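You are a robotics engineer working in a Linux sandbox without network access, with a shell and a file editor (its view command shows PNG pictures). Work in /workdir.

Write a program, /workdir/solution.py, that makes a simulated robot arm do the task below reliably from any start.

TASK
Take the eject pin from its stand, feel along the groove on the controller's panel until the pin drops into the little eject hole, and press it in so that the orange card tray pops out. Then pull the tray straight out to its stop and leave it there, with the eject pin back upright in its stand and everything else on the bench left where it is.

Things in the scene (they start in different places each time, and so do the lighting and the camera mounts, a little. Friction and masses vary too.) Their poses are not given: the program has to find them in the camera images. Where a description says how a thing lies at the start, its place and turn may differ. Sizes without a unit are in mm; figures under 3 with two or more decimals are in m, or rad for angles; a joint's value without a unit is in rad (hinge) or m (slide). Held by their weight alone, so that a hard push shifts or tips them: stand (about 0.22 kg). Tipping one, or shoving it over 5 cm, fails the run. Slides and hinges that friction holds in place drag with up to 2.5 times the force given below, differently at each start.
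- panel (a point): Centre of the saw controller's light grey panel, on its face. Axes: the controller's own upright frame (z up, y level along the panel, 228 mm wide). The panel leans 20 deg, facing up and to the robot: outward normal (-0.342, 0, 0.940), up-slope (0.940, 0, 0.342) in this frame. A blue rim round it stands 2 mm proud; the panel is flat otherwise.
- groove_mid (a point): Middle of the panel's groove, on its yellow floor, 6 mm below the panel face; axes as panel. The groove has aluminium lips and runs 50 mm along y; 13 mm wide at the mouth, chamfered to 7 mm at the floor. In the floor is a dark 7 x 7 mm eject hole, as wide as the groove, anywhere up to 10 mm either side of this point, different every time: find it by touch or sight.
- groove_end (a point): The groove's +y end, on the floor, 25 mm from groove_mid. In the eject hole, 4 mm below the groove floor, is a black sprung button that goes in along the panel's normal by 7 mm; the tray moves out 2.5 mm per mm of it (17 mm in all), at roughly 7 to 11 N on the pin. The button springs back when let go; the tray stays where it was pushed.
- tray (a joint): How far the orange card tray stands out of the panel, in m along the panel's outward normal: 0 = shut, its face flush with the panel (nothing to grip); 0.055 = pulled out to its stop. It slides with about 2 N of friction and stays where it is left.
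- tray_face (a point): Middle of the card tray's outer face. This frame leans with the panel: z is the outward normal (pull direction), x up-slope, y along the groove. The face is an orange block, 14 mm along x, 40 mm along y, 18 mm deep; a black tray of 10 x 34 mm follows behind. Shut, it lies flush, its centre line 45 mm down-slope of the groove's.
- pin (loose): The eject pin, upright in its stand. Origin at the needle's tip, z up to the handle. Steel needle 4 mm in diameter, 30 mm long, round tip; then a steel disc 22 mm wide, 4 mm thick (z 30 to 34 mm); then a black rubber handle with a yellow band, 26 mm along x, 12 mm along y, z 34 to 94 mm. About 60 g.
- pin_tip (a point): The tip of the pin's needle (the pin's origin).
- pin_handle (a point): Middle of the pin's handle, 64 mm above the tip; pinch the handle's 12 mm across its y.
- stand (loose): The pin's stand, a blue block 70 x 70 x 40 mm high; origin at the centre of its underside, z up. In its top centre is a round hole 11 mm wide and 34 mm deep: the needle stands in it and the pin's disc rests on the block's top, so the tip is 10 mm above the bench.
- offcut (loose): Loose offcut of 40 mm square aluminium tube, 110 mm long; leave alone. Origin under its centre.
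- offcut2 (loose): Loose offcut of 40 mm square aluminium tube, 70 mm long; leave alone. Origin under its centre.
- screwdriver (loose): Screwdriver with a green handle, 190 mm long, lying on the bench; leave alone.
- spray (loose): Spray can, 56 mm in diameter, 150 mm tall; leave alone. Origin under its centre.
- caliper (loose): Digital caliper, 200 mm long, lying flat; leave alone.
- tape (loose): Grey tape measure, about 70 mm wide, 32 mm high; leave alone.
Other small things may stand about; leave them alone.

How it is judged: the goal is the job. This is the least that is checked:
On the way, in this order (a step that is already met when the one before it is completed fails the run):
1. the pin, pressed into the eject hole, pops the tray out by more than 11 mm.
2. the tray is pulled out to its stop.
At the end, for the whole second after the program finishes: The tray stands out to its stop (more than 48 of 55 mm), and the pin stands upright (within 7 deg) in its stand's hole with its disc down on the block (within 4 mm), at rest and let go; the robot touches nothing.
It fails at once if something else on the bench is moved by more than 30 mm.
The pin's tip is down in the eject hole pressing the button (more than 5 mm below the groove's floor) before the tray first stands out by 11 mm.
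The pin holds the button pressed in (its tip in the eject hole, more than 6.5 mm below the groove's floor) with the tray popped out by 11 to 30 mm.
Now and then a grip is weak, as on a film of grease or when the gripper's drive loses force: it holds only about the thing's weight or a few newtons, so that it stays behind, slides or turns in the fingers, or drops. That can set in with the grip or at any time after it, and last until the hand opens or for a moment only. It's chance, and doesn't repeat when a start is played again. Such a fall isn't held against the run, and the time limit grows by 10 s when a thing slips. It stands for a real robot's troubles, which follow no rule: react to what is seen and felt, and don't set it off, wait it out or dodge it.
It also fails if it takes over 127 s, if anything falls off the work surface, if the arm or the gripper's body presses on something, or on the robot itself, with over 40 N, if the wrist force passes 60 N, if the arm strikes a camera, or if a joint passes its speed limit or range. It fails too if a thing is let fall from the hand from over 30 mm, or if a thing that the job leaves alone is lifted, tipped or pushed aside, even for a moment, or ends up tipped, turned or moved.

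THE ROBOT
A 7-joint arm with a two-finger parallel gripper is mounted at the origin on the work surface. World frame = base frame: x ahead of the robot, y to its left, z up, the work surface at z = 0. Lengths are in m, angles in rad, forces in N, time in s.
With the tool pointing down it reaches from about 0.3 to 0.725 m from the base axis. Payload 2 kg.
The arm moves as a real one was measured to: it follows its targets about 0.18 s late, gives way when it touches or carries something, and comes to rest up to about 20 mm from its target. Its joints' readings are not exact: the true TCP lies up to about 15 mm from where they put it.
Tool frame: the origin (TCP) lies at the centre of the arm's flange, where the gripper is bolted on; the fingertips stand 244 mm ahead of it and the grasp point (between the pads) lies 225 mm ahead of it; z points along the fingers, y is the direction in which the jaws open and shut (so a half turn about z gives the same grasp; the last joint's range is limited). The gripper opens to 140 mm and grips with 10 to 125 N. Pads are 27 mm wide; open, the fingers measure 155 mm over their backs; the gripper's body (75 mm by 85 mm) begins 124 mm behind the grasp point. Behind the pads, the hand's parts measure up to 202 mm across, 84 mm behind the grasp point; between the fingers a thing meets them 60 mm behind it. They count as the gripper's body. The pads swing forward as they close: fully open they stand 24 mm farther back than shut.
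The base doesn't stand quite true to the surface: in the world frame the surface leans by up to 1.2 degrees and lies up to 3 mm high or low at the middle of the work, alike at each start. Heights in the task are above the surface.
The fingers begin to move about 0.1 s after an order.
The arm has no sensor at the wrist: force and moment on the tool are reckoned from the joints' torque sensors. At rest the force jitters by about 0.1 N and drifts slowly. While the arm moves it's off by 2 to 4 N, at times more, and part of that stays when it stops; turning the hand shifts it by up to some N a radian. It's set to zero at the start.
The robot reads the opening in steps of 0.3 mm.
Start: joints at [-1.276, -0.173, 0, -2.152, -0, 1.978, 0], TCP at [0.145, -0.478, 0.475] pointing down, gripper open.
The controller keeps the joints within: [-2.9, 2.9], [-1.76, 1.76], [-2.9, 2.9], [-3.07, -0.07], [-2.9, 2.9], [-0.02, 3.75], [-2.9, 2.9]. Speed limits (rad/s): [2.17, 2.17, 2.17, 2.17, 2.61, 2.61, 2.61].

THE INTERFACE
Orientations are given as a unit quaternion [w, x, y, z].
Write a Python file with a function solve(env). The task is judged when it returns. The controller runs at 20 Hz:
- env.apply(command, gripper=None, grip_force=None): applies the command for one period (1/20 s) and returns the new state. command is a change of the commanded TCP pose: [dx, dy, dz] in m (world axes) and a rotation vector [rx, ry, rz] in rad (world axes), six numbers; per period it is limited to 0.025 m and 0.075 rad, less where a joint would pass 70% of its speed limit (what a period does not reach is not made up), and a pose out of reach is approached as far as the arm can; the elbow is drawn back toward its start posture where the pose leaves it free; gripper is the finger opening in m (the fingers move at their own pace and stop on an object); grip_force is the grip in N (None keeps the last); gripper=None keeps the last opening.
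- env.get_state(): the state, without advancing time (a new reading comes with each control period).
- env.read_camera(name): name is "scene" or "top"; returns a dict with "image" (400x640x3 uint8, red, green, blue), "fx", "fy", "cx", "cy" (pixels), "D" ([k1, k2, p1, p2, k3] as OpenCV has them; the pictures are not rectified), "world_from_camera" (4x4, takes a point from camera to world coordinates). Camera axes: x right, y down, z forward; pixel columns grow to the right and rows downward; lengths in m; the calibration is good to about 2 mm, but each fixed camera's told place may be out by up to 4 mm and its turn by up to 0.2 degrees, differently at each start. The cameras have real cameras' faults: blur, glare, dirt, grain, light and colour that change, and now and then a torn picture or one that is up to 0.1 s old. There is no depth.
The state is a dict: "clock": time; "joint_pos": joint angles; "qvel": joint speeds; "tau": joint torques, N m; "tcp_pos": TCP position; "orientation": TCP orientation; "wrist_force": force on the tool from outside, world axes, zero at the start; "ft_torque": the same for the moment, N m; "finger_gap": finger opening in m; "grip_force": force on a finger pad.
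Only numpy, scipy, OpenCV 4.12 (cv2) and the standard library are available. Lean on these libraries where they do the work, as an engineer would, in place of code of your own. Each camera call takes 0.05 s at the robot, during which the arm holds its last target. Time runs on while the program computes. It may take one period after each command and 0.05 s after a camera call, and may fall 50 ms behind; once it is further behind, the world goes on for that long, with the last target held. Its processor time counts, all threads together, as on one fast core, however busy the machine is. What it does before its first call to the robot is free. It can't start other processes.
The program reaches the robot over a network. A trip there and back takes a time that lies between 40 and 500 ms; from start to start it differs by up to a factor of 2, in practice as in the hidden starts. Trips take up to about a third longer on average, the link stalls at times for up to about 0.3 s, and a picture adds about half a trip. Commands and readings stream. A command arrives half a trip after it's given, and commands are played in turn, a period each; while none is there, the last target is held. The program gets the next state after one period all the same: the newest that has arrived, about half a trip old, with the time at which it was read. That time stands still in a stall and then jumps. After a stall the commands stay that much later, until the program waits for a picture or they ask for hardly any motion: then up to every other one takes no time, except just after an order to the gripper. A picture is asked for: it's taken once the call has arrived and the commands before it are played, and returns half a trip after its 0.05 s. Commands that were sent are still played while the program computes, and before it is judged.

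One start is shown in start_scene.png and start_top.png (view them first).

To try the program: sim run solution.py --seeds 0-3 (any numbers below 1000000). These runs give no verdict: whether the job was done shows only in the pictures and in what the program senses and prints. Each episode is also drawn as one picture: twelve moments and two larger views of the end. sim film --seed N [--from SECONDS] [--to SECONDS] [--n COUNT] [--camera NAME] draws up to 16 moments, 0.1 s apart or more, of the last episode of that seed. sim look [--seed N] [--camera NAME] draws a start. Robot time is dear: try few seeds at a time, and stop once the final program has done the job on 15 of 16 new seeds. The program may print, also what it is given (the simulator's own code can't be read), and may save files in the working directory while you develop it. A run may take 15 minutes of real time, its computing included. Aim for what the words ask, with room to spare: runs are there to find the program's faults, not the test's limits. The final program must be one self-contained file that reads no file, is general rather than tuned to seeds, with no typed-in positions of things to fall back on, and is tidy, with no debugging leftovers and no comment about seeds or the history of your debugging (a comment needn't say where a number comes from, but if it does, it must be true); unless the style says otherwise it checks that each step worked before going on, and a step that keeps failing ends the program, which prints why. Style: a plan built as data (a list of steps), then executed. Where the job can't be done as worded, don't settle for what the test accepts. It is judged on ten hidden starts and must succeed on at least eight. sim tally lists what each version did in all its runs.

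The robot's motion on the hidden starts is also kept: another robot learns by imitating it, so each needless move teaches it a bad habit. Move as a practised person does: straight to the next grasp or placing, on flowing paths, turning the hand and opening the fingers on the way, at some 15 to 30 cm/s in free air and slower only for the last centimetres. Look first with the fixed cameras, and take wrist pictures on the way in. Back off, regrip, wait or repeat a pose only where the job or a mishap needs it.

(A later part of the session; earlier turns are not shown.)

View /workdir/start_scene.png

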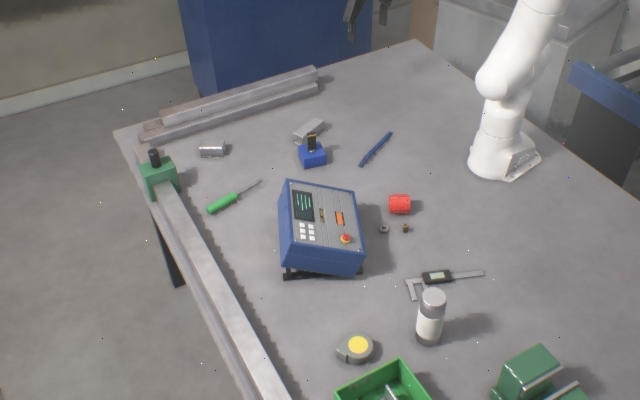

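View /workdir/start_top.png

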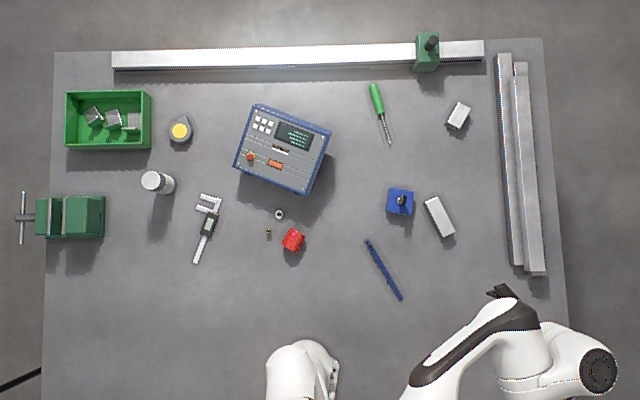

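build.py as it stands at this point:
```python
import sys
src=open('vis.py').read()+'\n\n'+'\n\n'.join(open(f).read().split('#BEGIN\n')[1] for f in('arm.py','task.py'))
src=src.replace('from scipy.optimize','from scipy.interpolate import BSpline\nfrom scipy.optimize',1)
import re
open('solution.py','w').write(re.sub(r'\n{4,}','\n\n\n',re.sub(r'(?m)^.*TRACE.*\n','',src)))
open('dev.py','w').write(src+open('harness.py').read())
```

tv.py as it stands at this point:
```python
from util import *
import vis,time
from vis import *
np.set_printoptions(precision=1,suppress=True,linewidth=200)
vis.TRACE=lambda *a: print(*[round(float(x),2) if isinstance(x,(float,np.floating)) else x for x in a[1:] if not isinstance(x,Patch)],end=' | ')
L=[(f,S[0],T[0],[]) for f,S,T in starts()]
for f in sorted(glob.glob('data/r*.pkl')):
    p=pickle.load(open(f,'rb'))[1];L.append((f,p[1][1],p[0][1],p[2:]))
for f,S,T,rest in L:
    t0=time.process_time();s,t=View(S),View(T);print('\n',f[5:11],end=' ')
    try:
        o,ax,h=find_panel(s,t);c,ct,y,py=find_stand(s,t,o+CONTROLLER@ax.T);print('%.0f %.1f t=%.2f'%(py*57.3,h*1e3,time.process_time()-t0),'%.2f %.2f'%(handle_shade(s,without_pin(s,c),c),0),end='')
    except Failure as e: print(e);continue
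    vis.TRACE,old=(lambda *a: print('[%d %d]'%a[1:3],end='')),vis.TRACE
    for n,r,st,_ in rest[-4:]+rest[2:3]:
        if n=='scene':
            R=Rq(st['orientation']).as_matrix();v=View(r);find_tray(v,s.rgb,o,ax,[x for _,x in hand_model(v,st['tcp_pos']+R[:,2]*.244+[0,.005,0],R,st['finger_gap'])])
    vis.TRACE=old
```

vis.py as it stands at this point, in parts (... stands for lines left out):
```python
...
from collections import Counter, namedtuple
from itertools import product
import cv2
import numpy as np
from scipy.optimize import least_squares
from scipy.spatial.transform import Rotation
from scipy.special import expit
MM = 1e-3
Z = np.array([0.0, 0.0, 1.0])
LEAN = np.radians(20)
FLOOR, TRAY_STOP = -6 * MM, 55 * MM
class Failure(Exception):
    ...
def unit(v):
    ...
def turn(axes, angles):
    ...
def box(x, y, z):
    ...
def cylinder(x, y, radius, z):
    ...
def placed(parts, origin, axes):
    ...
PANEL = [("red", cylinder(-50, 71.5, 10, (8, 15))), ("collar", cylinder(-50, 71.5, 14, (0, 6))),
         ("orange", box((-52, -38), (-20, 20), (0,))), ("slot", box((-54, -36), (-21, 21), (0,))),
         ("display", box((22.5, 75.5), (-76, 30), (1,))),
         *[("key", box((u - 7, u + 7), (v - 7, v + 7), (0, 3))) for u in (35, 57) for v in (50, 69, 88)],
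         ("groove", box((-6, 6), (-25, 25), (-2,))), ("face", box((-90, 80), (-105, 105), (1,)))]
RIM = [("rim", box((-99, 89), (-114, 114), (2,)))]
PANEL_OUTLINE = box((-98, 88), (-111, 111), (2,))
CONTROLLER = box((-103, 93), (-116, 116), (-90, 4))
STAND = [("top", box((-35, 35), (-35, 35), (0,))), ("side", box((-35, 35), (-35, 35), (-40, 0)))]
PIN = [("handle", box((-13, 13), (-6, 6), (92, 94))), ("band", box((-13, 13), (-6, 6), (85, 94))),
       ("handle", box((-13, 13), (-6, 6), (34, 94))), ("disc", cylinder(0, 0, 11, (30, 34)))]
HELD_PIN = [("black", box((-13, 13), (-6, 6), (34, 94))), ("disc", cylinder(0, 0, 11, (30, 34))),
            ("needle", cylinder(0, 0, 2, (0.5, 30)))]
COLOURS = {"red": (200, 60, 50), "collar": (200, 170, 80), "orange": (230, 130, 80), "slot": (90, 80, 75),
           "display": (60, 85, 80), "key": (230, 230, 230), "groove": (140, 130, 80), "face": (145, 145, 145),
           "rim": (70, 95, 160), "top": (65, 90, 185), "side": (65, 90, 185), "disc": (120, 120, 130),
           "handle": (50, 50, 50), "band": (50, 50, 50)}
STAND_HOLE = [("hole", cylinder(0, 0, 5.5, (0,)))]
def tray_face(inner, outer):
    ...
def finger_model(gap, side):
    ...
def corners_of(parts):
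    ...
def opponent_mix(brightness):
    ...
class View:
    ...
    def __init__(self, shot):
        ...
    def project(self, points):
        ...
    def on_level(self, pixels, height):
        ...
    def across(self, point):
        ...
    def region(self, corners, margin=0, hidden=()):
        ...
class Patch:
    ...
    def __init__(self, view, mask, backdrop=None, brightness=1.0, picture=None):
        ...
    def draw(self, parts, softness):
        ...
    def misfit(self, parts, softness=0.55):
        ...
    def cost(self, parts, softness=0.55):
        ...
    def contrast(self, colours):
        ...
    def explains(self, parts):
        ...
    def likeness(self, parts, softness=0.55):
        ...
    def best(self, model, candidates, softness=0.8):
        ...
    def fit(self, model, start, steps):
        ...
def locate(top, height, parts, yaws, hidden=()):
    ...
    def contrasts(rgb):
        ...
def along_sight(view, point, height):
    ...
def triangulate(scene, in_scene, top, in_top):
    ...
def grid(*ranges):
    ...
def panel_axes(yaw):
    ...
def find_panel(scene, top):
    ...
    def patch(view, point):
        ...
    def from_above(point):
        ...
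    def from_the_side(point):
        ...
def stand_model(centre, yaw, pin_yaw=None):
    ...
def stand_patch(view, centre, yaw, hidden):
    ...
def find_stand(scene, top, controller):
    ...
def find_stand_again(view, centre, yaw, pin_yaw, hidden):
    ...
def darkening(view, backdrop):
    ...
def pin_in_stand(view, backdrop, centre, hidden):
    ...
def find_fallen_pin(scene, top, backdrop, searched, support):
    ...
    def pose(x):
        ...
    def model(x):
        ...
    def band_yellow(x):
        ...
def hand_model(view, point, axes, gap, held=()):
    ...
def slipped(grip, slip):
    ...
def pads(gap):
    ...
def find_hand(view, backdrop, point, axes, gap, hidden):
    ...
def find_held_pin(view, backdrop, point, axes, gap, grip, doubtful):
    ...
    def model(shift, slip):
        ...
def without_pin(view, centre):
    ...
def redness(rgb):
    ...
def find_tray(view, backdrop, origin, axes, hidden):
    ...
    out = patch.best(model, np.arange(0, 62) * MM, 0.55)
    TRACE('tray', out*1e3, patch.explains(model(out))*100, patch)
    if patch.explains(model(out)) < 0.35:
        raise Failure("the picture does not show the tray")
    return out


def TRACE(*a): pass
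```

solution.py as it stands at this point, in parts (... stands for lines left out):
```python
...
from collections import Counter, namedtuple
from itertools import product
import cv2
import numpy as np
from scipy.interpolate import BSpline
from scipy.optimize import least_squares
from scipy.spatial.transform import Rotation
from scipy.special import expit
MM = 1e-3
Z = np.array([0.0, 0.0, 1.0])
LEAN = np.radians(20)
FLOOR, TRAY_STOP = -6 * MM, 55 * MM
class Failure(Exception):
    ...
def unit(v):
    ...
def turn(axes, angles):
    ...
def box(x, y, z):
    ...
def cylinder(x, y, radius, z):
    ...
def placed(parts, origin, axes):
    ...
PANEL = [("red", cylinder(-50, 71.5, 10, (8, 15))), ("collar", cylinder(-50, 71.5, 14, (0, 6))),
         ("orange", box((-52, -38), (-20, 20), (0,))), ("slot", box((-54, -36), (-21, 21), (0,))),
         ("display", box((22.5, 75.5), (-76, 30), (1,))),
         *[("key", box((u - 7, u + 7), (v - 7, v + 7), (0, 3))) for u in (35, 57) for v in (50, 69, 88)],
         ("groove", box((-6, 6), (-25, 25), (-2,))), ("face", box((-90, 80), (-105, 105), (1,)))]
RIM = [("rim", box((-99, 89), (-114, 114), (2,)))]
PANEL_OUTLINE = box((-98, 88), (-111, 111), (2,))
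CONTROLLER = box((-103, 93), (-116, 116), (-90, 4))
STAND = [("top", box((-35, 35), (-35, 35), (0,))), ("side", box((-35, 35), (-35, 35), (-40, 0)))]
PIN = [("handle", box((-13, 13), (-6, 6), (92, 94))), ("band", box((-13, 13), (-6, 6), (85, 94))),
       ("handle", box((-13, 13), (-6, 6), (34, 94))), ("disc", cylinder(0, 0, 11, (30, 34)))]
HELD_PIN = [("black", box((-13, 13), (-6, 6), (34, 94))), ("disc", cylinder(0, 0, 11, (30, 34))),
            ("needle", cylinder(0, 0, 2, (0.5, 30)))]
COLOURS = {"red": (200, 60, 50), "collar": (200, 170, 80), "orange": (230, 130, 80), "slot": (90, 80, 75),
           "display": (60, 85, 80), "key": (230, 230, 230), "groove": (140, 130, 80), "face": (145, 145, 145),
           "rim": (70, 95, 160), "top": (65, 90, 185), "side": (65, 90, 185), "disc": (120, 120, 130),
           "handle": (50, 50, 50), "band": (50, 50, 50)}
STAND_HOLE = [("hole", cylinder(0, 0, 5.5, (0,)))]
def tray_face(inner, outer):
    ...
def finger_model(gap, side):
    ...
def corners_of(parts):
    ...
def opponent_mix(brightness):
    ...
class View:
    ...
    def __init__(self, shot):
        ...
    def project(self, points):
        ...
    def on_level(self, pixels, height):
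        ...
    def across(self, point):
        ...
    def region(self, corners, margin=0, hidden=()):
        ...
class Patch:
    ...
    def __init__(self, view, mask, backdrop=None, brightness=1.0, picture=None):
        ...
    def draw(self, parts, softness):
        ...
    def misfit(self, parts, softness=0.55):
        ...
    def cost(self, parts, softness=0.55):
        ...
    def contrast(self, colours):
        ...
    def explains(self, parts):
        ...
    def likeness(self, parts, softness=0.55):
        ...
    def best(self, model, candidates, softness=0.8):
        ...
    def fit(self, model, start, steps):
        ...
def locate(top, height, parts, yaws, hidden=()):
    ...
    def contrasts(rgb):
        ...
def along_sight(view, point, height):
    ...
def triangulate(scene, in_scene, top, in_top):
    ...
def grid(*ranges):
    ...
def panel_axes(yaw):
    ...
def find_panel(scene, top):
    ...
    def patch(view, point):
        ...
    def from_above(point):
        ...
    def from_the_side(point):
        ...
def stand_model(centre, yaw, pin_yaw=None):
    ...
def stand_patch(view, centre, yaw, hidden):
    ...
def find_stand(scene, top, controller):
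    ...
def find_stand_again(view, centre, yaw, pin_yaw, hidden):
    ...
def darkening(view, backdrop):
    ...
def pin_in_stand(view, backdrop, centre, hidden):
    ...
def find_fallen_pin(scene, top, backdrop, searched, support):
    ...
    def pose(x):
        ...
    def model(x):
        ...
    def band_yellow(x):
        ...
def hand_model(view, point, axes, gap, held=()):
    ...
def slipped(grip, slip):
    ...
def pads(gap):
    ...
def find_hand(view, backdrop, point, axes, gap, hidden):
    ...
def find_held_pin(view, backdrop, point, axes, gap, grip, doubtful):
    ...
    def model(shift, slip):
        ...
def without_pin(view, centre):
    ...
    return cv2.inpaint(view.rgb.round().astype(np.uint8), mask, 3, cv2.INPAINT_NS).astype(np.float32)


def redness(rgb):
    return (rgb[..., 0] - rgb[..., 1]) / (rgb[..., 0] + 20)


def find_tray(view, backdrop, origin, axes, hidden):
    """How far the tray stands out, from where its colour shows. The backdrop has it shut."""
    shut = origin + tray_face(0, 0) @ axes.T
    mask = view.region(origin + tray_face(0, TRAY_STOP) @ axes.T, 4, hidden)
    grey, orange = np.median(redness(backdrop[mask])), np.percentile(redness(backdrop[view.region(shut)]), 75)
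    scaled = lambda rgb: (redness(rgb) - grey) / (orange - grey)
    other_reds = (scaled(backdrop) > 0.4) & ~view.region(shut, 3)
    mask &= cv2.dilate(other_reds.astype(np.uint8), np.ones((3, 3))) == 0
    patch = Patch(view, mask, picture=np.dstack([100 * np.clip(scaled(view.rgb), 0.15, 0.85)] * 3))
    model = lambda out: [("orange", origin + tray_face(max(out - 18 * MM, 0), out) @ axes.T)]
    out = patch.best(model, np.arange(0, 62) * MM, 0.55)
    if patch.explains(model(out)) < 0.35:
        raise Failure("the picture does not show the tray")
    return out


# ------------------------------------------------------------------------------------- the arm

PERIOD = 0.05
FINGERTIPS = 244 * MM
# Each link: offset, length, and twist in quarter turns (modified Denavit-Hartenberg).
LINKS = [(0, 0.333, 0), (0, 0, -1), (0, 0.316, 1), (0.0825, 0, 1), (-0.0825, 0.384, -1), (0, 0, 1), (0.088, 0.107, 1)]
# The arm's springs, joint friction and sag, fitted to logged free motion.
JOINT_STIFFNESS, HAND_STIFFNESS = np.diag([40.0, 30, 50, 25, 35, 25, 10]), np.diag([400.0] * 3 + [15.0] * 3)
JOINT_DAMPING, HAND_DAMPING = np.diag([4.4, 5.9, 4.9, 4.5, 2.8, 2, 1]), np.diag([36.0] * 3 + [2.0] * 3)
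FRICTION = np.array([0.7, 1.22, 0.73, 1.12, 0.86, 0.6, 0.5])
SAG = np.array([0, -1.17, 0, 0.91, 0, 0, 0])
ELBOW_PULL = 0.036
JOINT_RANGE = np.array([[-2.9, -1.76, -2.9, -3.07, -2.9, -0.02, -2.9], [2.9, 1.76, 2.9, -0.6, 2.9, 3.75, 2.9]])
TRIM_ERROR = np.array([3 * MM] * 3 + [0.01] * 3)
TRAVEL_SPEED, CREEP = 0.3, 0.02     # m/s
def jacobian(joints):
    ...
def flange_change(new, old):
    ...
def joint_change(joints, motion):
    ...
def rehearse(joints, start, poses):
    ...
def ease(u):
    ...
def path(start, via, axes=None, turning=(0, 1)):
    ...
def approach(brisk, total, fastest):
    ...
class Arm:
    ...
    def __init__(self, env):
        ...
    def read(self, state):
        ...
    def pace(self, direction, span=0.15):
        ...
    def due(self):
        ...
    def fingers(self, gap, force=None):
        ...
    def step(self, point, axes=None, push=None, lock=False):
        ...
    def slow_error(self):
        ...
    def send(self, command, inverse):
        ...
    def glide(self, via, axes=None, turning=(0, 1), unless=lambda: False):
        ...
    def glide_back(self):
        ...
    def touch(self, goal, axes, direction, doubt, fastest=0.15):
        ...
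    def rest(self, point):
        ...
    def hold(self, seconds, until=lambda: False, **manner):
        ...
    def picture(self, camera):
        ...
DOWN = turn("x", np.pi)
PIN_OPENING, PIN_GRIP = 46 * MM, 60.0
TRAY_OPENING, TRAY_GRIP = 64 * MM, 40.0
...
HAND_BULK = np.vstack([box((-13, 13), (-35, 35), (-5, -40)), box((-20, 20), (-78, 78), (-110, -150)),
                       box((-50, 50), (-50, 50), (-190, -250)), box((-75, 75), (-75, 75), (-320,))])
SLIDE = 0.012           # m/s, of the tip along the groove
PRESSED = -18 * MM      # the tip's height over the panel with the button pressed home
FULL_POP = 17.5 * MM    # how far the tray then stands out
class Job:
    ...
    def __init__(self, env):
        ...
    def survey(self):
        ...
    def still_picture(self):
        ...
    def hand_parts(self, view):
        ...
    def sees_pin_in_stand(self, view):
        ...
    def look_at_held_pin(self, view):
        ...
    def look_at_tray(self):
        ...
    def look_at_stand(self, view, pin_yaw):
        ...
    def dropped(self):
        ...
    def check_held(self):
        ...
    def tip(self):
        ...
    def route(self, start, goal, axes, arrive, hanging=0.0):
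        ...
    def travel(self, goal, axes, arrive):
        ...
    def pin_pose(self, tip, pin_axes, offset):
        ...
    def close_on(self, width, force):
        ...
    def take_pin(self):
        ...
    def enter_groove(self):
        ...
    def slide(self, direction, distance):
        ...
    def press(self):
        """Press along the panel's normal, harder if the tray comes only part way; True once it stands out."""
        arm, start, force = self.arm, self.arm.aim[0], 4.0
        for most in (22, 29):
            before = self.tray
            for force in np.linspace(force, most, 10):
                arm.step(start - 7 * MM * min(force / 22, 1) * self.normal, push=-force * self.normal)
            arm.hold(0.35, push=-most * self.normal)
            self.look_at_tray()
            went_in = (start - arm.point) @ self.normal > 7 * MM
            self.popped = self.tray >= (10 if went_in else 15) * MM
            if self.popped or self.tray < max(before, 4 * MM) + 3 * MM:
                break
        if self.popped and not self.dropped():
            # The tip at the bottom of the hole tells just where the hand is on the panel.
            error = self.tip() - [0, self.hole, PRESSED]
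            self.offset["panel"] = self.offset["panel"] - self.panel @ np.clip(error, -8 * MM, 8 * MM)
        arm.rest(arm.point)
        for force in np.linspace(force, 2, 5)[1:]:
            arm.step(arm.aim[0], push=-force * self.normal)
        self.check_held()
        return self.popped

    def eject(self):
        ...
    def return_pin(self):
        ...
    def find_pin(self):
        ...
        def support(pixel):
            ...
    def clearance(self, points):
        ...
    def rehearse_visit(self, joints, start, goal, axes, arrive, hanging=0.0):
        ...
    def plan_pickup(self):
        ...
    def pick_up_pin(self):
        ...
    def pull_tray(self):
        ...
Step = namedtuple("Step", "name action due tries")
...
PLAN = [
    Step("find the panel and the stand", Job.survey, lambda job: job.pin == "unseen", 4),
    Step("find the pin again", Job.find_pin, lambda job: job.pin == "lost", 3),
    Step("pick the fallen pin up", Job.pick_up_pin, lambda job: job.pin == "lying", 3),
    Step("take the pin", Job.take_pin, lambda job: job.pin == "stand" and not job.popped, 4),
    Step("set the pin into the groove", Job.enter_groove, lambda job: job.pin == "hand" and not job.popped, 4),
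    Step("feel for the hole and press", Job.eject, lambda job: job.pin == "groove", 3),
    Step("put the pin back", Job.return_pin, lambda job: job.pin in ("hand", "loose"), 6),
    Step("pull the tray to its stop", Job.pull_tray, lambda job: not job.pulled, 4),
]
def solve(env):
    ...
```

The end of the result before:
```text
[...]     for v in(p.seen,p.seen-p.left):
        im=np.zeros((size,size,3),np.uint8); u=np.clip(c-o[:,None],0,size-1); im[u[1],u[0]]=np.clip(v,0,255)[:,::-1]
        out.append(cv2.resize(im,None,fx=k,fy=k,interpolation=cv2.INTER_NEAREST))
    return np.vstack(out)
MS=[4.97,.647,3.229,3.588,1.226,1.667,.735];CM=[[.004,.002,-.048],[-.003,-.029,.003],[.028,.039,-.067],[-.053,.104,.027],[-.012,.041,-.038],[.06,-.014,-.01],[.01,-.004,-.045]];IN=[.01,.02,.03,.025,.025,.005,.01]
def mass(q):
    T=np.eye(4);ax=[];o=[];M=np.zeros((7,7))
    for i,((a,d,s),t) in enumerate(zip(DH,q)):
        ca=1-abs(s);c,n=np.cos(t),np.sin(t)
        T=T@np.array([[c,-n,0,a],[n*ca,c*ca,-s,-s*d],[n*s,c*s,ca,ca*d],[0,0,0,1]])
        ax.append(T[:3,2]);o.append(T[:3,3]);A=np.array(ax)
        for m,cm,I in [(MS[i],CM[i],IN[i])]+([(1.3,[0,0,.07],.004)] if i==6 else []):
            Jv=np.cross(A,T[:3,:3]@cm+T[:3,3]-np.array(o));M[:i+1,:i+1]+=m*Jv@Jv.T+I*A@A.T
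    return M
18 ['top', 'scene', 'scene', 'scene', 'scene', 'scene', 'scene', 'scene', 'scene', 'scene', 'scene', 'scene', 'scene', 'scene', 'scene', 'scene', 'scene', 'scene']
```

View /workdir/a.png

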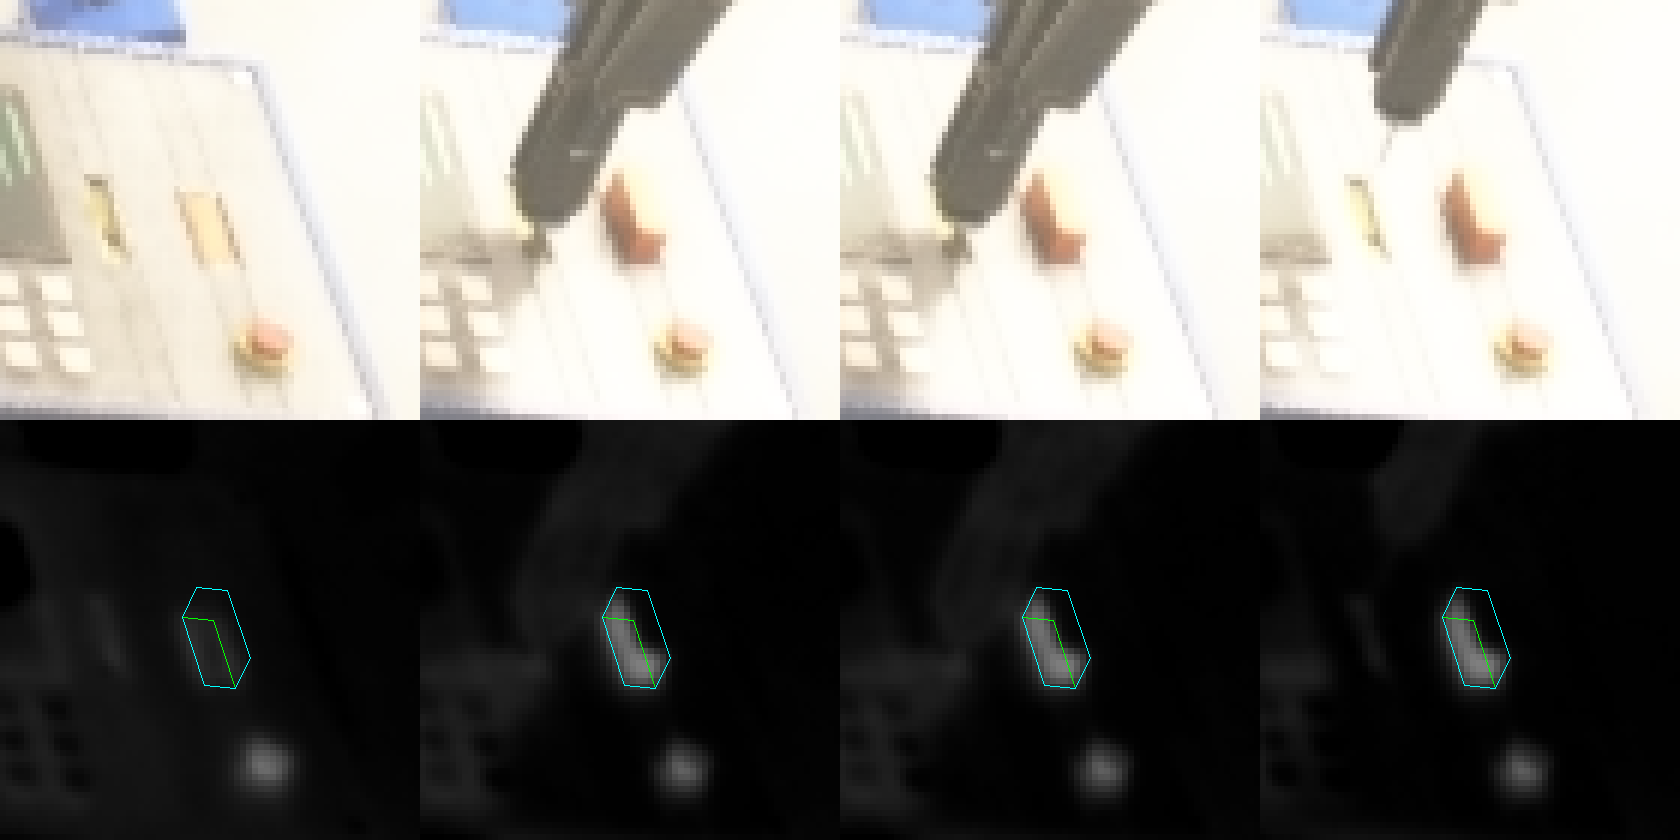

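```bash
cd /workdir && ls data/r*.pkl | wc -l; cat > traydata.py <<'E'
import pickle,glob,numpy as np
import solution as S
from scipy.spatial.transform import Rotation
D=[]
for f in sorted(glob.glob('data/r*.pkl')):
    log,pics=pickle.load(open(f,'rb'))
    top,scene=S.View(pics[0][1]),S.View(pics[1][1])
    try: o,ax,h=S.find_panel(scene,top)
    except S.Failure as e: print(f,e); continue
    for k,(n,r,st,i) in enumerate(pics):
        if n!='scene' or k<2: continue
        A=Rotation.from_quat(np.roll(st['orientation'],-1)).as_matrix(); p=st['tcp_pos']+A[:,2]*.244
        D.append(dict(f=f,k=k,shot=r,back=scene.rgb,o=o,ax=ax,p=p,A=A,gap=st['finger_gap'],push=log[i-1]['push'] is not None,loc=(p-o)@ax))
pickle.dump(D,open('tray.pkl','wb')); print(len(D))
E
OMP_NUM_THREADS=1 python3 traydata.py
cat > trayeval.py <<'E'
import pickle,numpy as np,cv2
from vis import *
import solution as S
D=pickle.load(open('tray.pkl','rb'))
def new(view, backdrop, origin, axes, hidden):
    shut = origin + tray_face(0, 0) @ axes.T
    mask = view.region(origin + tray_face(0, TRAY_STOP) @ axes.T, 4, hidden)
    before, now = redness(backdrop), redness(view.rgb)
    other_reds = (before > np.interp(0.4,[0,1],[np.median(before[mask]), np.percentile(before[view.region(shut)], 75)])) & ~view.region(shut, 3)
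    mask &= cv2.dilate(other_reds.astype(np.uint8), np.ones((3, 3))) == 0
    grey, orange = np.percentile(now[mask], [40, 95])
    patch = Patch(view, mask, picture=np.dstack([100 * np.clip((now-grey)/(orange-grey), 0.1, 0.9)] * 3))
    model = lambda out: placed([("face", tray_face(out, out)), ("side", tray_face(max(out - 18 * MM, 0), out))], origin, axes)
    out = patch.best(model, np.arange(0, 62) * MM, 0.7)
    e=patch.explains(model(out))
    return out,e,patch.paints['face'][0],patch.paints['side'][0]
last=None
for d in D:
    v=View(d['shot']); hid=[c for _,c in hand_model(v,d['p'],d['A'],d['gap'])]
    try: old=S.find_tray(v,d['back'],d['o'],d['ax'],hid)*1e3
    except Exception: old=-1
    try: n=new(v,d['back'],d['o'],d['ax'],hid)
    except Failure: n=(-.001,0,0,0)
    if d['f']!=last: print('\n'+d['f'][5:11],end=' '); last=d['f']
    print('%s%d/%d(%d)'%('P' if d['push'] else 'T' if d['gap']>.055 else '',old,round(n[0]*1e3),n[1]*100),end=' ')
E
OMP_NUM_THREADS=1 python3 trayeval.py
```

```text
21
175

r05530 2/2(86) 0/2(87) P18/18(90) 18/18(93) T53/53(95) 
r15176 2/2(86) 0/2(88) P19/19(88) 18/18(93) T54/54(93) 
r20056 4/4(84) 4/3(85) P18/18(96) P19/18(96) P18/18(96) P19/18(95) P18/18(96) P18/18(96) 18/18(96) 18/18(95) 18/18(96) 19/18(96) P19/19(96) P19/19(95) P18/18(96) P18/18(96) P19/19(95) P19/19(97) 18/18(95) P18/18(94) P19/18(96) P18/18(97) P19/19(96) P18/18(96) P18/18(96) 
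r21103 3/3(83) 3/3(83) 3/3(84) 3/3(84) 18/18(91) 18/18(91) T53/54(85) 
r21121 3/4(87) 3/4(87) P19/18(90) 18/18(91) T54/54(91) 
r24144 5/6(93) 4/6(95) P18/20(96) 19/20(96) T53/53(84) 
r25063 4/4(86) 4/3(87) P19/19(96) P19/19(97) P19/19(97) P19/19(97) P19/19(97) P19/19(97) 19/19(95) P19/19(96) P19/19(96) P19/19(97) P19/19(97) P19/19(97) P19/19(97) 19/19(95) P19/19(97) P19/19(96) P19/19(97) P19/19(96) P19/19(96) P19/19(97) 
r28092 4/4(88) 3/5(88) P18/19(95) 19/18(94) T55/55(89) 
r33253 4/3(84) 4/3(83) 12/11(93) T53/53(93) 
r43649 5/5(92) 4/4(90) P21/20(91) 20/19(91) T58/57(93) 
r54985 3/3(86) 3/3(86) 3/3(86) 3/3(86) 3/3(86) 
r55582 2/2(88) 2/2(88) P19/19(91) 19/18(92) T55/54(89) 
r55655 4/5(91) 4/4(91) P19/19(96) 18/18(96) T56/55(86) 
r59291 4/3(87) 3/3(87) P18/18(89) 18/18(89) T54/54(89) 
r62144 5/6(62) 6/6(62) P16/17(91) 7/16(86) T48/51(83) 
r69040 1/3(84) 1/3(83) 2/2(85) 1/3(85) P18/18(90) 18/18(91) T54/53(83) 
r84060 -1/8(63) -1/8(39) P9/19(93) P9/19(93) P9/19(93) P9/19(93) 9/18(93) P10/19(94) P9/19(93) P8/18(93) 11/18(93) 11/19(92) 18/19(94) P9/19(94) P8/19(93) P8/18(93) 
r88358 4/3(84) 4/3(83) P19/19(96) 19/18(95) T45/44(91) T55/55(92) 
r88732 1/2(88) 2/2(88) 2/2(88) 2/2(87) 2/2(88) 2/2(88) P18/18(92) 19/18(92) T54/54(89) 
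r91861 3/3(85) 3/4(86) P19/18(96) P19/19(95) P19/19(95) P19/19(95) P19/19(95) P19/18(95) 19/19(94) P19/19(95) P19/19(95) 19/18(95) T55/55(91) 55/55(93) 56/55(92) P56/55(92) 55/54(93) 
r94990 4/4(85) 4/4(85) 4/4(85) 4/4(85) 18/18(94) 18/18(94) T55/55(86)
```

```bash
cd /workdir && python3 - <<'E'
s=open('vis.py').read()
a=s.index('def find_tray('); b=s.index('def TRACE(')
s=s[:a]+'''def find_tray(view, backdrop, origin, axes, hidden):
    """How far the tray stands out, from where its colour shows. The backdrop has it shut."""
    shut = origin + tray_face(0, 0) @ axes.T
    mask = view.region(origin + tray_face(0, TRAY_STOP) @ axes.T, 4, hidden)
    before, now = redness(backdrop), redness(view.rgb)
    reddish = 0.6 * np.median(before[mask]) + 0.4 * np.percentile(before[view.region(shut)], 75)
    other_reds = (before > reddish) & ~view.region(shut, 3)
    mask &= cv2.dilate(other_reds.astype(np.uint8), np.ones((3, 3))) == 0
    grey, orange = np.percentile(now[mask] if mask.any() else now, [40, 95])
    patch = Patch(view, mask, picture=np.dstack([100 * np.clip((now - grey) / (orange - grey), 0.1, 0.9)] * 3))

    def model(out):
        """The face has a paint of its own, since glare may bleach it while the sides stay orange."""
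        return placed([("face", tray_face(out, out)), ("side", tray_face(max(out - 18 * MM, 0), out))], origin, axes)

    out = patch.best(model, np.arange(0, 62) * MM, 0.7)
    TRACE('tray', out*1e3, patch.explains(model(out))*100, patch)
    if not patch.explains(model(out)) > 0.35:
        raise Failure("the picture does not show the tray")
    return out


'''+s[b:]
open('vis.py','w').write(s)
s=open('task.py').read()
a='''        for most in (22, 29):
'''
assert a in s
s=s.replace(a,'''        for most, enough in ((22, 15 * MM), (29, 11 * MM)):
''')
a='self.popped = self.tray >= (10 if went_in else 15) * MM'
assert a in s
s=s.replace(a,'self.popped = self.tray >= (enough if went_in else 15 * MM)')
open('task.py','w').write(s)
E
python3 build.py; python3 -m pyflakes solution.py; OMP_NUM_THREADS=1 python3 trayeval.py | grep "r84060\|r62144"; sed -n 1,200p <(ls data | head -100) | tr '\n' ' '
```

```text
r62144 6/6(62) 6/6(62) P17/17(91) 16/16(86) T51/51(83) 
r84060 8/8(63) 8/8(39) P19/19(93) P19/19(93) P19/19(93) P19/19(93) 18/18(93) P19/19(94) P19/19(93) P18/18(93) 18/18(93) 19/19(92) 19/19(94) P19/19(94) P19/19(93) P18/18(93) 
e1_1.pkl f12.pkl f12b.pkl f13.pkl f14.pkl g0_881.pkl g2_2643.pkl g3_2644.pkl g4_2639.pkl g5_2640.pkl g6_3448.pkl g7_3451.pkl g8_3457.pkl g9_3454.pkl r05530.pkl r15176.pkl r20056.pkl r21103.pkl r21121.pkl r24144.pkl r25063.pkl r28092.pkl r33253.pkl r43649.pkl r54985.pkl r55582.pkl r55655.pkl r59291.pkl r62144.pkl r69040.pkl r84060.pkl r88358.pkl r88732.pkl r91861.pkl r94990.pkl
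```

```bash
cd /workdir && md5sum solution.py && sim run solution.py --seeds 203-207 2>&1 | tail -40
```

```text
3fdef0f8d0c3eb39be9cbb7d2554c584  solution.py
seed 203: ran (30.12 s, 0.74 s of it while the program computed)
  peaks (forces smoothed over 0.04 s; joint_speed as a share of its limit): {'wrist_N': 22.89, 'joint_speed': 0.36}
  printed:
    Done: the tray stands at its stop and the pin is back in its stand.
seed 204: ran (35.62 s, 0.8 s of it while the program computed)
  peaks (forces smoothed over 0.04 s; joint_speed as a share of its limit): {'wrist_N': 23.06, 'joint_speed': 0.34}
  printed:
    Done: the tray stands at its stop and the pin is back in its stand.
seed 205: ran (34.89 s, 0.78 s of it while the program computed)
  peaks (forces smoothed over 0.04 s; joint_speed as a share of its limit): {'wrist_N': 23.29, 'joint_speed': 0.38}
  printed:
    Done: the tray stands at its stop and the pin is back in its stand.
seed 206: ran (36.64 s, 0.77 s of it while the program computed)
  peaks (forces smoothed over 0.04 s; joint_speed as a share of its limit): {'wrist_N': 26.33, 'joint_speed': 0.54}
  printed:
    Done: the tray stands at its stop and the pin is back in its stand.
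seed 207: ran (33.41 s, 0.83 s of it while the program computed)
  peaks (forces smoothed over 0.04 s; joint_speed as a share of its limit): {'wrist_N': 25.0, 'joint_speed': 0.31}
  printed:
    Done: the tray stands at its stop and the pin is back in its stand.
seed 203 drawn, picture: /workdir/pics/film_50_203.png
seed 204 drawn, picture: /workdir/pics/film_50_204.png
seed 205 drawn, picture: /workdir/pics/film_50_205.png
seed 206 drawn, picture: /workdir/pics/film_50_206.png
seed 207 drawn, picture: /workdir/pics/film_50_207.png
5 run
```

```bash
cd /workdir && sim run solution.py --seeds 208-211 2>&1 | grep -v drawn; cat > ends.py <<'E'
import sys,glob,cv2,numpy as np,os
ims=[]
for s in sys.argv[1:]:
    f=max(glob.glob('pics/film_*_%s.png'%s),key=os.path.getmtime); im=cv2.imread(f)
    c=cv2.resize(im[790:1010,780:1020],None,fx=1.7,fy=1.7,interpolation=cv2.INTER_CUBIC); cv2.putText(c,s,(5,20),0,.7,(0,255,255),2); ims.append(c)
while len(ims)%4: ims.append(ims[0]*0)
cv2.imwrite('a.png',np.vstack([np.hstack(ims[i:i+4]) for i in range(0,len(ims),4)]))
E
python3 ends.py 200 201 202 203 204 205 206 207 208 209 210 211
```

View /workdir/a.png

```text
seed 208: ran (33.7 s, 0.76 s of it while the program computed)
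  peaks (forces smoothed over 0.04 s; joint_speed as a share of its limit): {'wrist_N': 22.29, 'joint_speed': 0.33}
  printed:
    Done: the tray stands at its stop and the pin is back in its stand.
seed 209: ran (35.78 s, 0.76 s of it while the program computed)
  peaks (forces smoothed over 0.04 s; joint_speed as a share of its limit): {'wrist_N': 22.7, 'joint_speed': 0.55}
  printed:
    Done: the tray stands at its stop and the pin is back in its stand.
seed 210: ran (33.18 s, 0.7 s of it while the program computed)
  peaks (forces smoothed over 0.04 s; joint_speed as a share of its limit): {'wrist_N': 24.61, 'joint_speed': 0.27}
  printed:
    Done: the tray stands at its stop and the pin is back in its stand.
seed 211: ran (32.79 s, 0.75 s of it while the program computed)
  peaks (forces smoothed over 0.04 s; joint_speed as a share of its limit): {'wrist_N': 22.71, 'joint_speed': 0.31}
  printed:
    Done: the tray stands at its stop and the pin is back in its stand.
4 run
```

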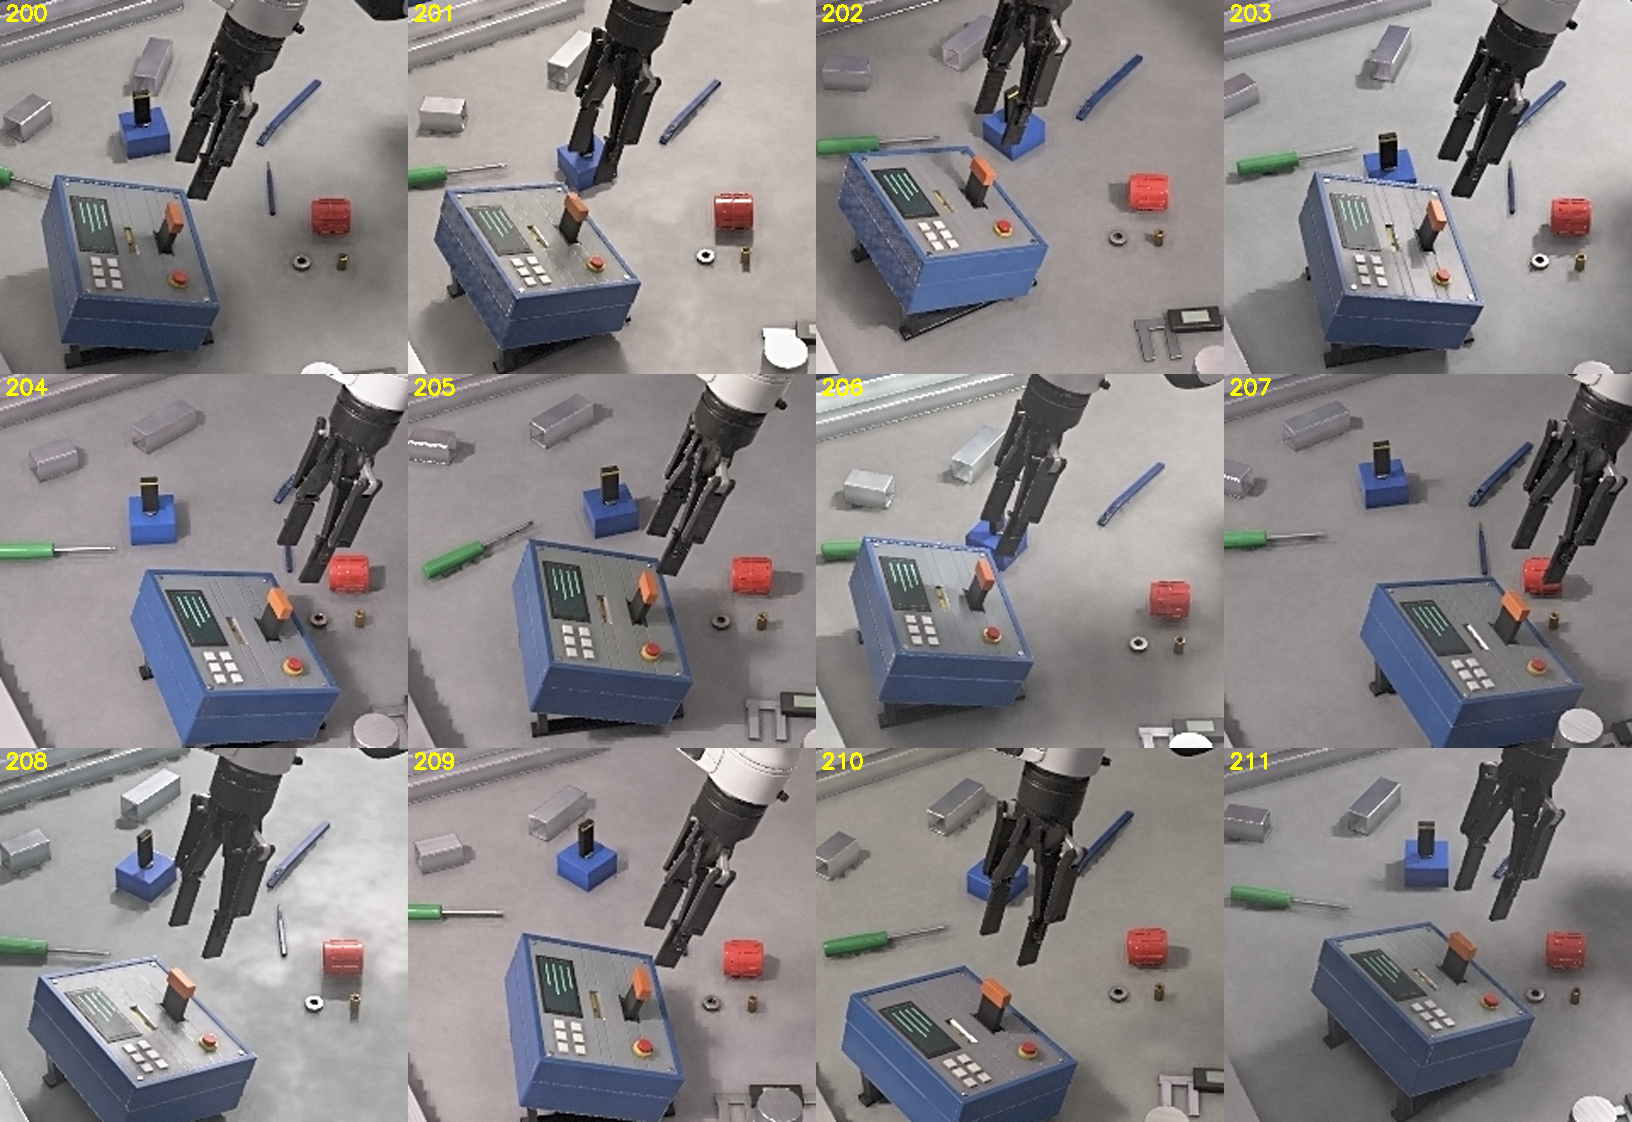

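```bash
cd /workdir && sim run solution.py --seeds 212-215 2>&1 | grep -v drawn
```

```text
seed 212: ran (36.82 s, 0.72 s of it while the program computed)
  peaks (forces smoothed over 0.04 s; joint_speed as a share of its limit): {'wrist_N': 24.55, 'joint_speed': 0.31}
  printed:
    Done: the tray stands at its stop and the pin is back in its stand.
seed 213: ran (33.6 s, 0.78 s of it while the program computed)
  peaks (forces smoothed over 0.04 s; joint_speed as a share of its limit): {'wrist_N': 24.6, 'joint_speed': 0.42}
  printed:
    Done: the tray stands at its stop and the pin is back in its stand.
seed 214: ran (34.53 s, 0.72 s of it while the program computed)
  peaks (forces smoothed over 0.04 s; joint_speed as a share of its limit): {'wrist_N': 24.97, 'joint_speed': 0.32}
  printed:
    Done: the tray stands at its stop and the pin is back in its stand.
seed 215: ran (31.56 s, 0.75 s of it while the program computed)
  peaks (forces smoothed over 0.04 s; joint_speed as a share of its limit): {'wrist_N': 24.77, 'joint_speed': 0.27}
  printed:
    Done: the tray stands at its stop and the pin is back in its stand.
4 run
```

```bash
cd /workdir && sim run solution.py --seeds 216-219 2>&1 | grep -v drawn; python3 ends.py 212 213 214 215 216 217 218 219; python3 - <<'E'
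import glob,cv2,numpy as np,os
ims=[]
for s in range(204,220):
    f=max(glob.glob('pics/film_*_%s.png'%s),key=os.path.getmtime); im=cv2.imread(f)
    c=cv2.resize(im[840:960,310:430],None,fx=3,fy=3,interpolation=cv2.INTER_CUBIC); cv2.putText(c,str(s),(5,20),0,.7,(0,255,255),2); ims.append(c)
cv2.imwrite('b.png',np.vstack([np.hstack(ims[i:i+4]) for i in range(0,16,4)]))
E
sim tally | tail -6
```

View /workdir/a.png

View /workdir/b.png

```text
seed 216: ran (36.83 s, 0.78 s of it while the program computed)
  peaks (forces smoothed over 0.04 s; joint_speed as a share of its limit): {'wrist_N': 23.46, 'joint_speed': 0.27}
  printed:
    Done: the tray stands at its stop and the pin is back in its stand.
seed 217: ran (35.64 s, 0.74 s of it while the program computed)
  peaks (forces smoothed over 0.04 s; joint_speed as a share of its limit): {'wrist_N': 23.1, 'joint_speed': 0.28}
  printed:
    Done: the tray stands at its stop and the pin is back in its stand.
seed 218: ran (35.67 s, 0.82 s of it while the program computed)
  peaks (forces smoothed over 0.04 s; joint_speed as a share of its limit): {'wrist_N': 23.08, 'joint_speed': 0.32}
  printed:
    Done: the tray stands at its stop and the pin is back in its stand.
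seed 219: ran (31.88 s, 0.72 s of it while the program computed)
  peaks (forces smoothed over 0.04 s; joint_speed as a share of its limit): {'wrist_N': 24.32, 'joint_speed': 0.39}
  printed:
    Done: the tray stands at its stop and the pin is back in its stand.
4 run
version 13, fault.py: 1 runs, on seeds 14; peak wrist force 25 N, highest fall 3 mm, largest shift of a thing to be left alone 1 mm
version 14, fault.py: 1 runs, on seeds 12; peak wrist force 24 N, highest fall 94 mm, largest shift of a thing to be left alone 1 mm
version 15, fault.py: 1 runs, on seeds 10; peak wrist force 24 N, highest fall 0 mm, largest shift of a thing to be left alone 1 mm
version 16, dev.py: 3 runs, on seeds 20-21,203; peak wrist force 29 N, highest fall 0 mm, largest shift of a thing to be left alone 1 mm
version 17, solution.py: 4 runs, on seeds 200-203; peak wrist force 29 N, highest fall 0 mm, largest shift of a thing to be left alone 1 mm
version 18, solution.py as it stands: 17 runs, on seeds 203-219; peak wrist force 26 N, highest fall 0 mm, largest shift of a thing to be left alone 1 mm
```

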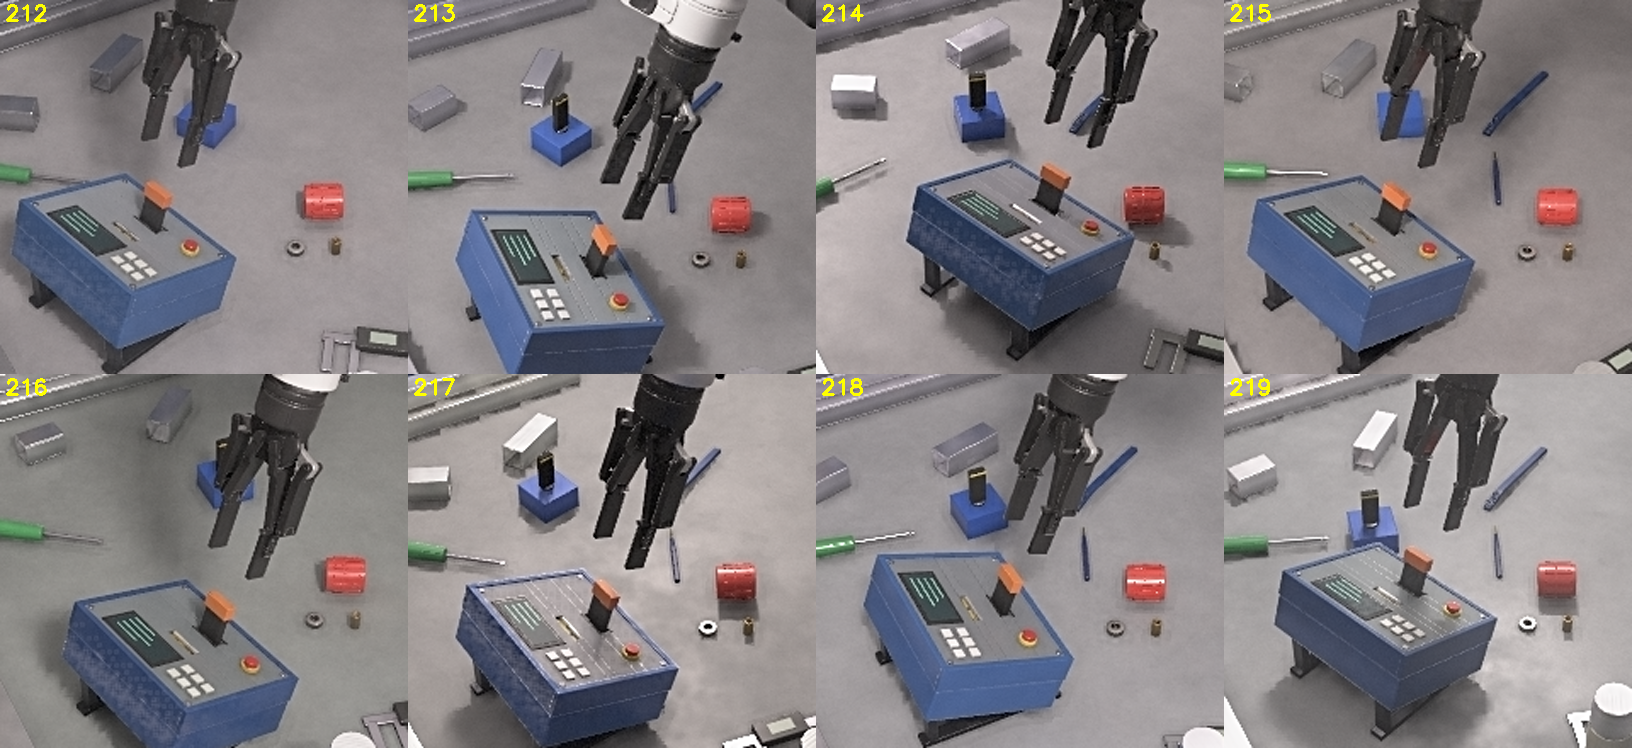

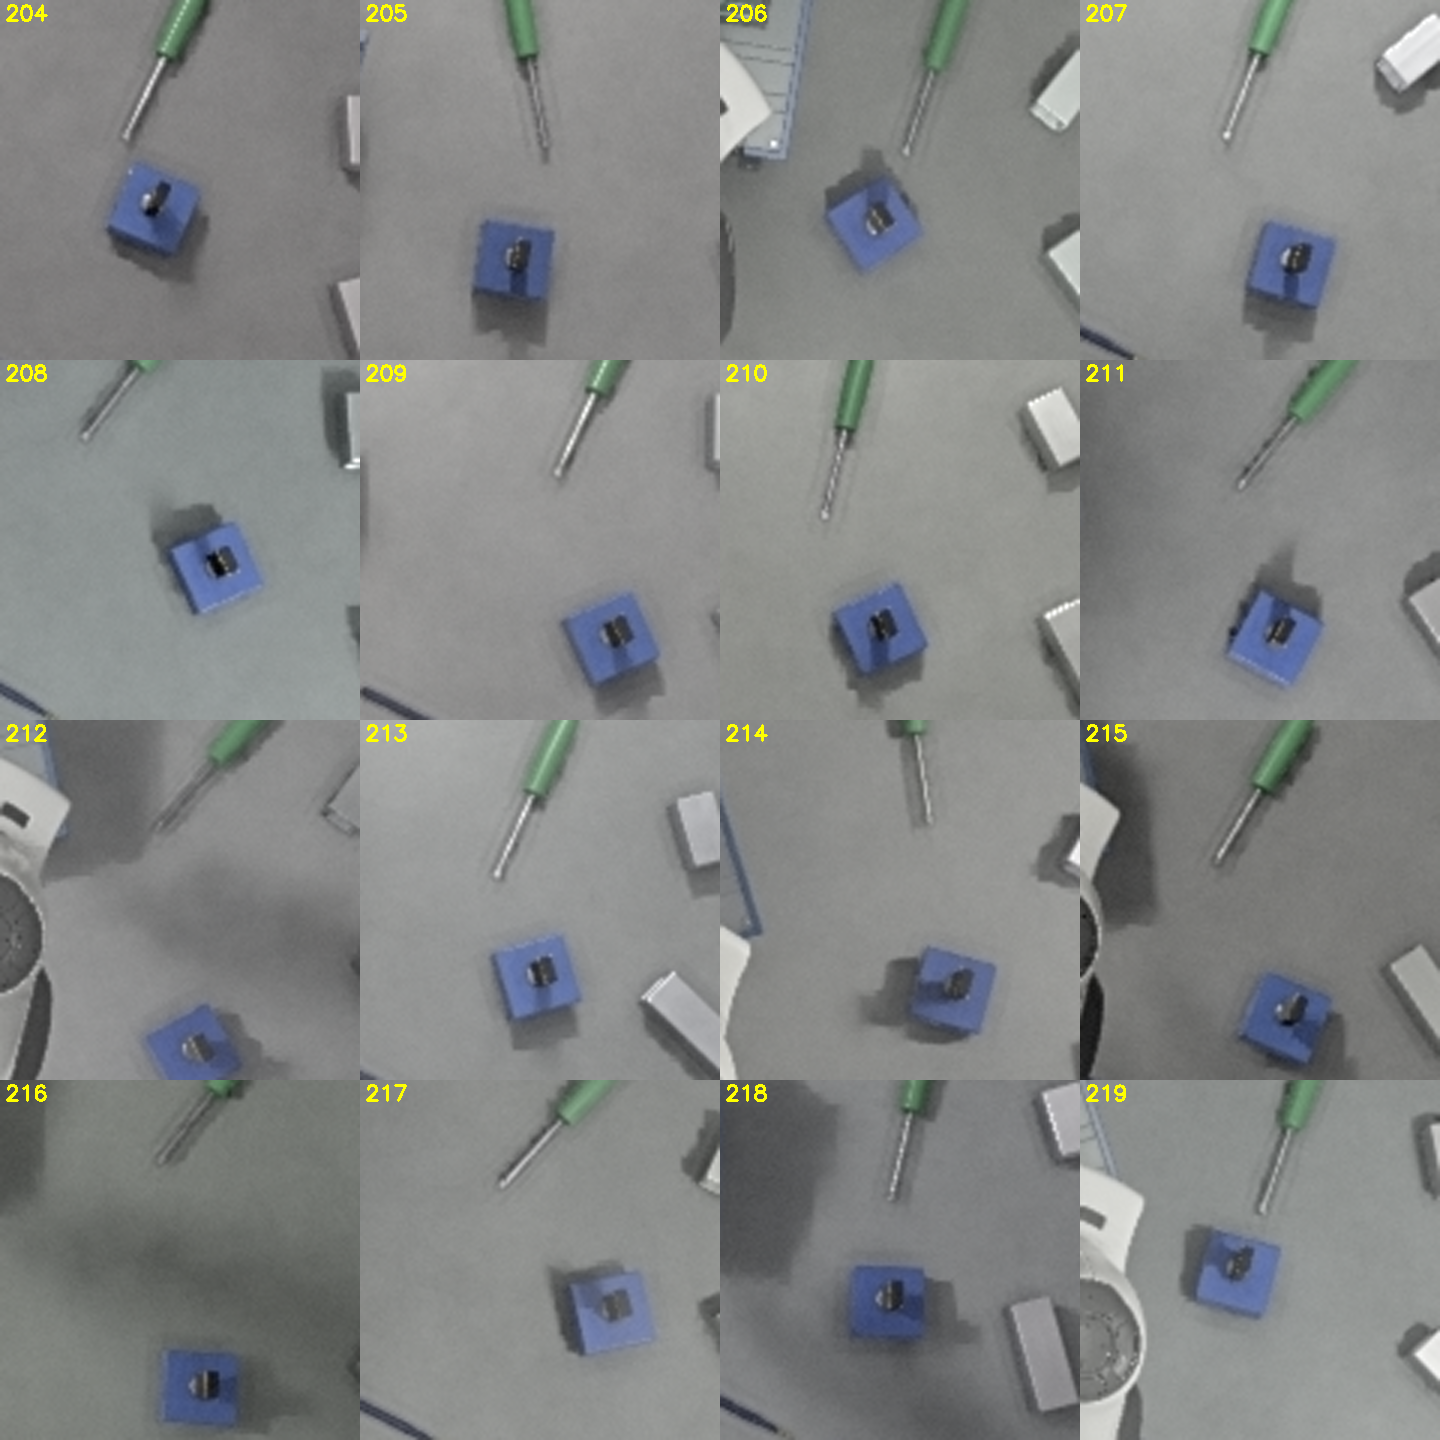

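```bash
cd /workdir && md5sum solution.py; grep -n -i "trace\|seed\|open(\|pickle\|debug" solution.py; grep -n "#" solution.py; python3 -m pyflakes solution.py; wc -l solution.py
```

```text
3fdef0f8d0c3eb39be9cbb7d2554c584  solution.py
657:        """Retrace the last second of the path."""
802:        if np.linalg.norm(np.cross(goal - point, arrive)) < 0.03 and np.trace(axes.T @ start[1]) > 2.8:
26:# ---------------------------------------------------------------------------------- the models
51:# Models are lists of (paint, corners of a convex part), the foremost part first. The panel's lie about
52:# the middle of the groove's mouth, the stand's about the centre of its top, the pin's about its tip.
92:# -------------------------------------------------------------------------------------- seeing
154:            # The ground is an earlier picture under new light, with soft shadows cast on it.
479:# ------------------------------------------------------------------------------------- the arm
483:# Each link: offset, length, and twist in quarter turns (modified Denavit-Hartenberg).
485:# The arm's springs, joint friction and sag, fitted to logged free motion.
493:TRAVEL_SPEED, CREEP = 0.3, 0.02     # m/s
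573:        self.lag = 9.0              # periods from a command to the reading that shows it
677:            # A stall of the link stops the arm too, but without a force and not for long.
704:# ------------------------------------------------------------------------------------- the job
709:# The room that the open hand and the wrist take up, about the fingertips.
712:SLIDE = 0.012           # m/s, of the tip along the groove
713:PRESSED = -18 * MM      # the tip's height over the panel with the button pressed home
714:FULL_POP = 17.5 * MM    # how far the tray then stands out
726:        self.pin = "unseen"         # stand, hand, groove, loose (badly held), lost, lying
727:        self.grip = None            # the pin's origin and axes in the hand
734:    # Looking
797:    # Moving
833:    # The pin
849:        # The picture leaves the hand's distance from the camera open; a touch of the stand's top settles it.
915:            # The tip at the bottom of the hole tells just where the hand is on the panel.
944:        # After two misses, try around; first along the camera's line of sight, where the picture says least.
952:            # The tip on the stand's top tells the distance from the camera anew.
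962:    # A pin that got away
1043:    # The tray
1074:# The first step that is due is the next one done, so a mishap leads back to the step that mends it.
1098 solution.py
```

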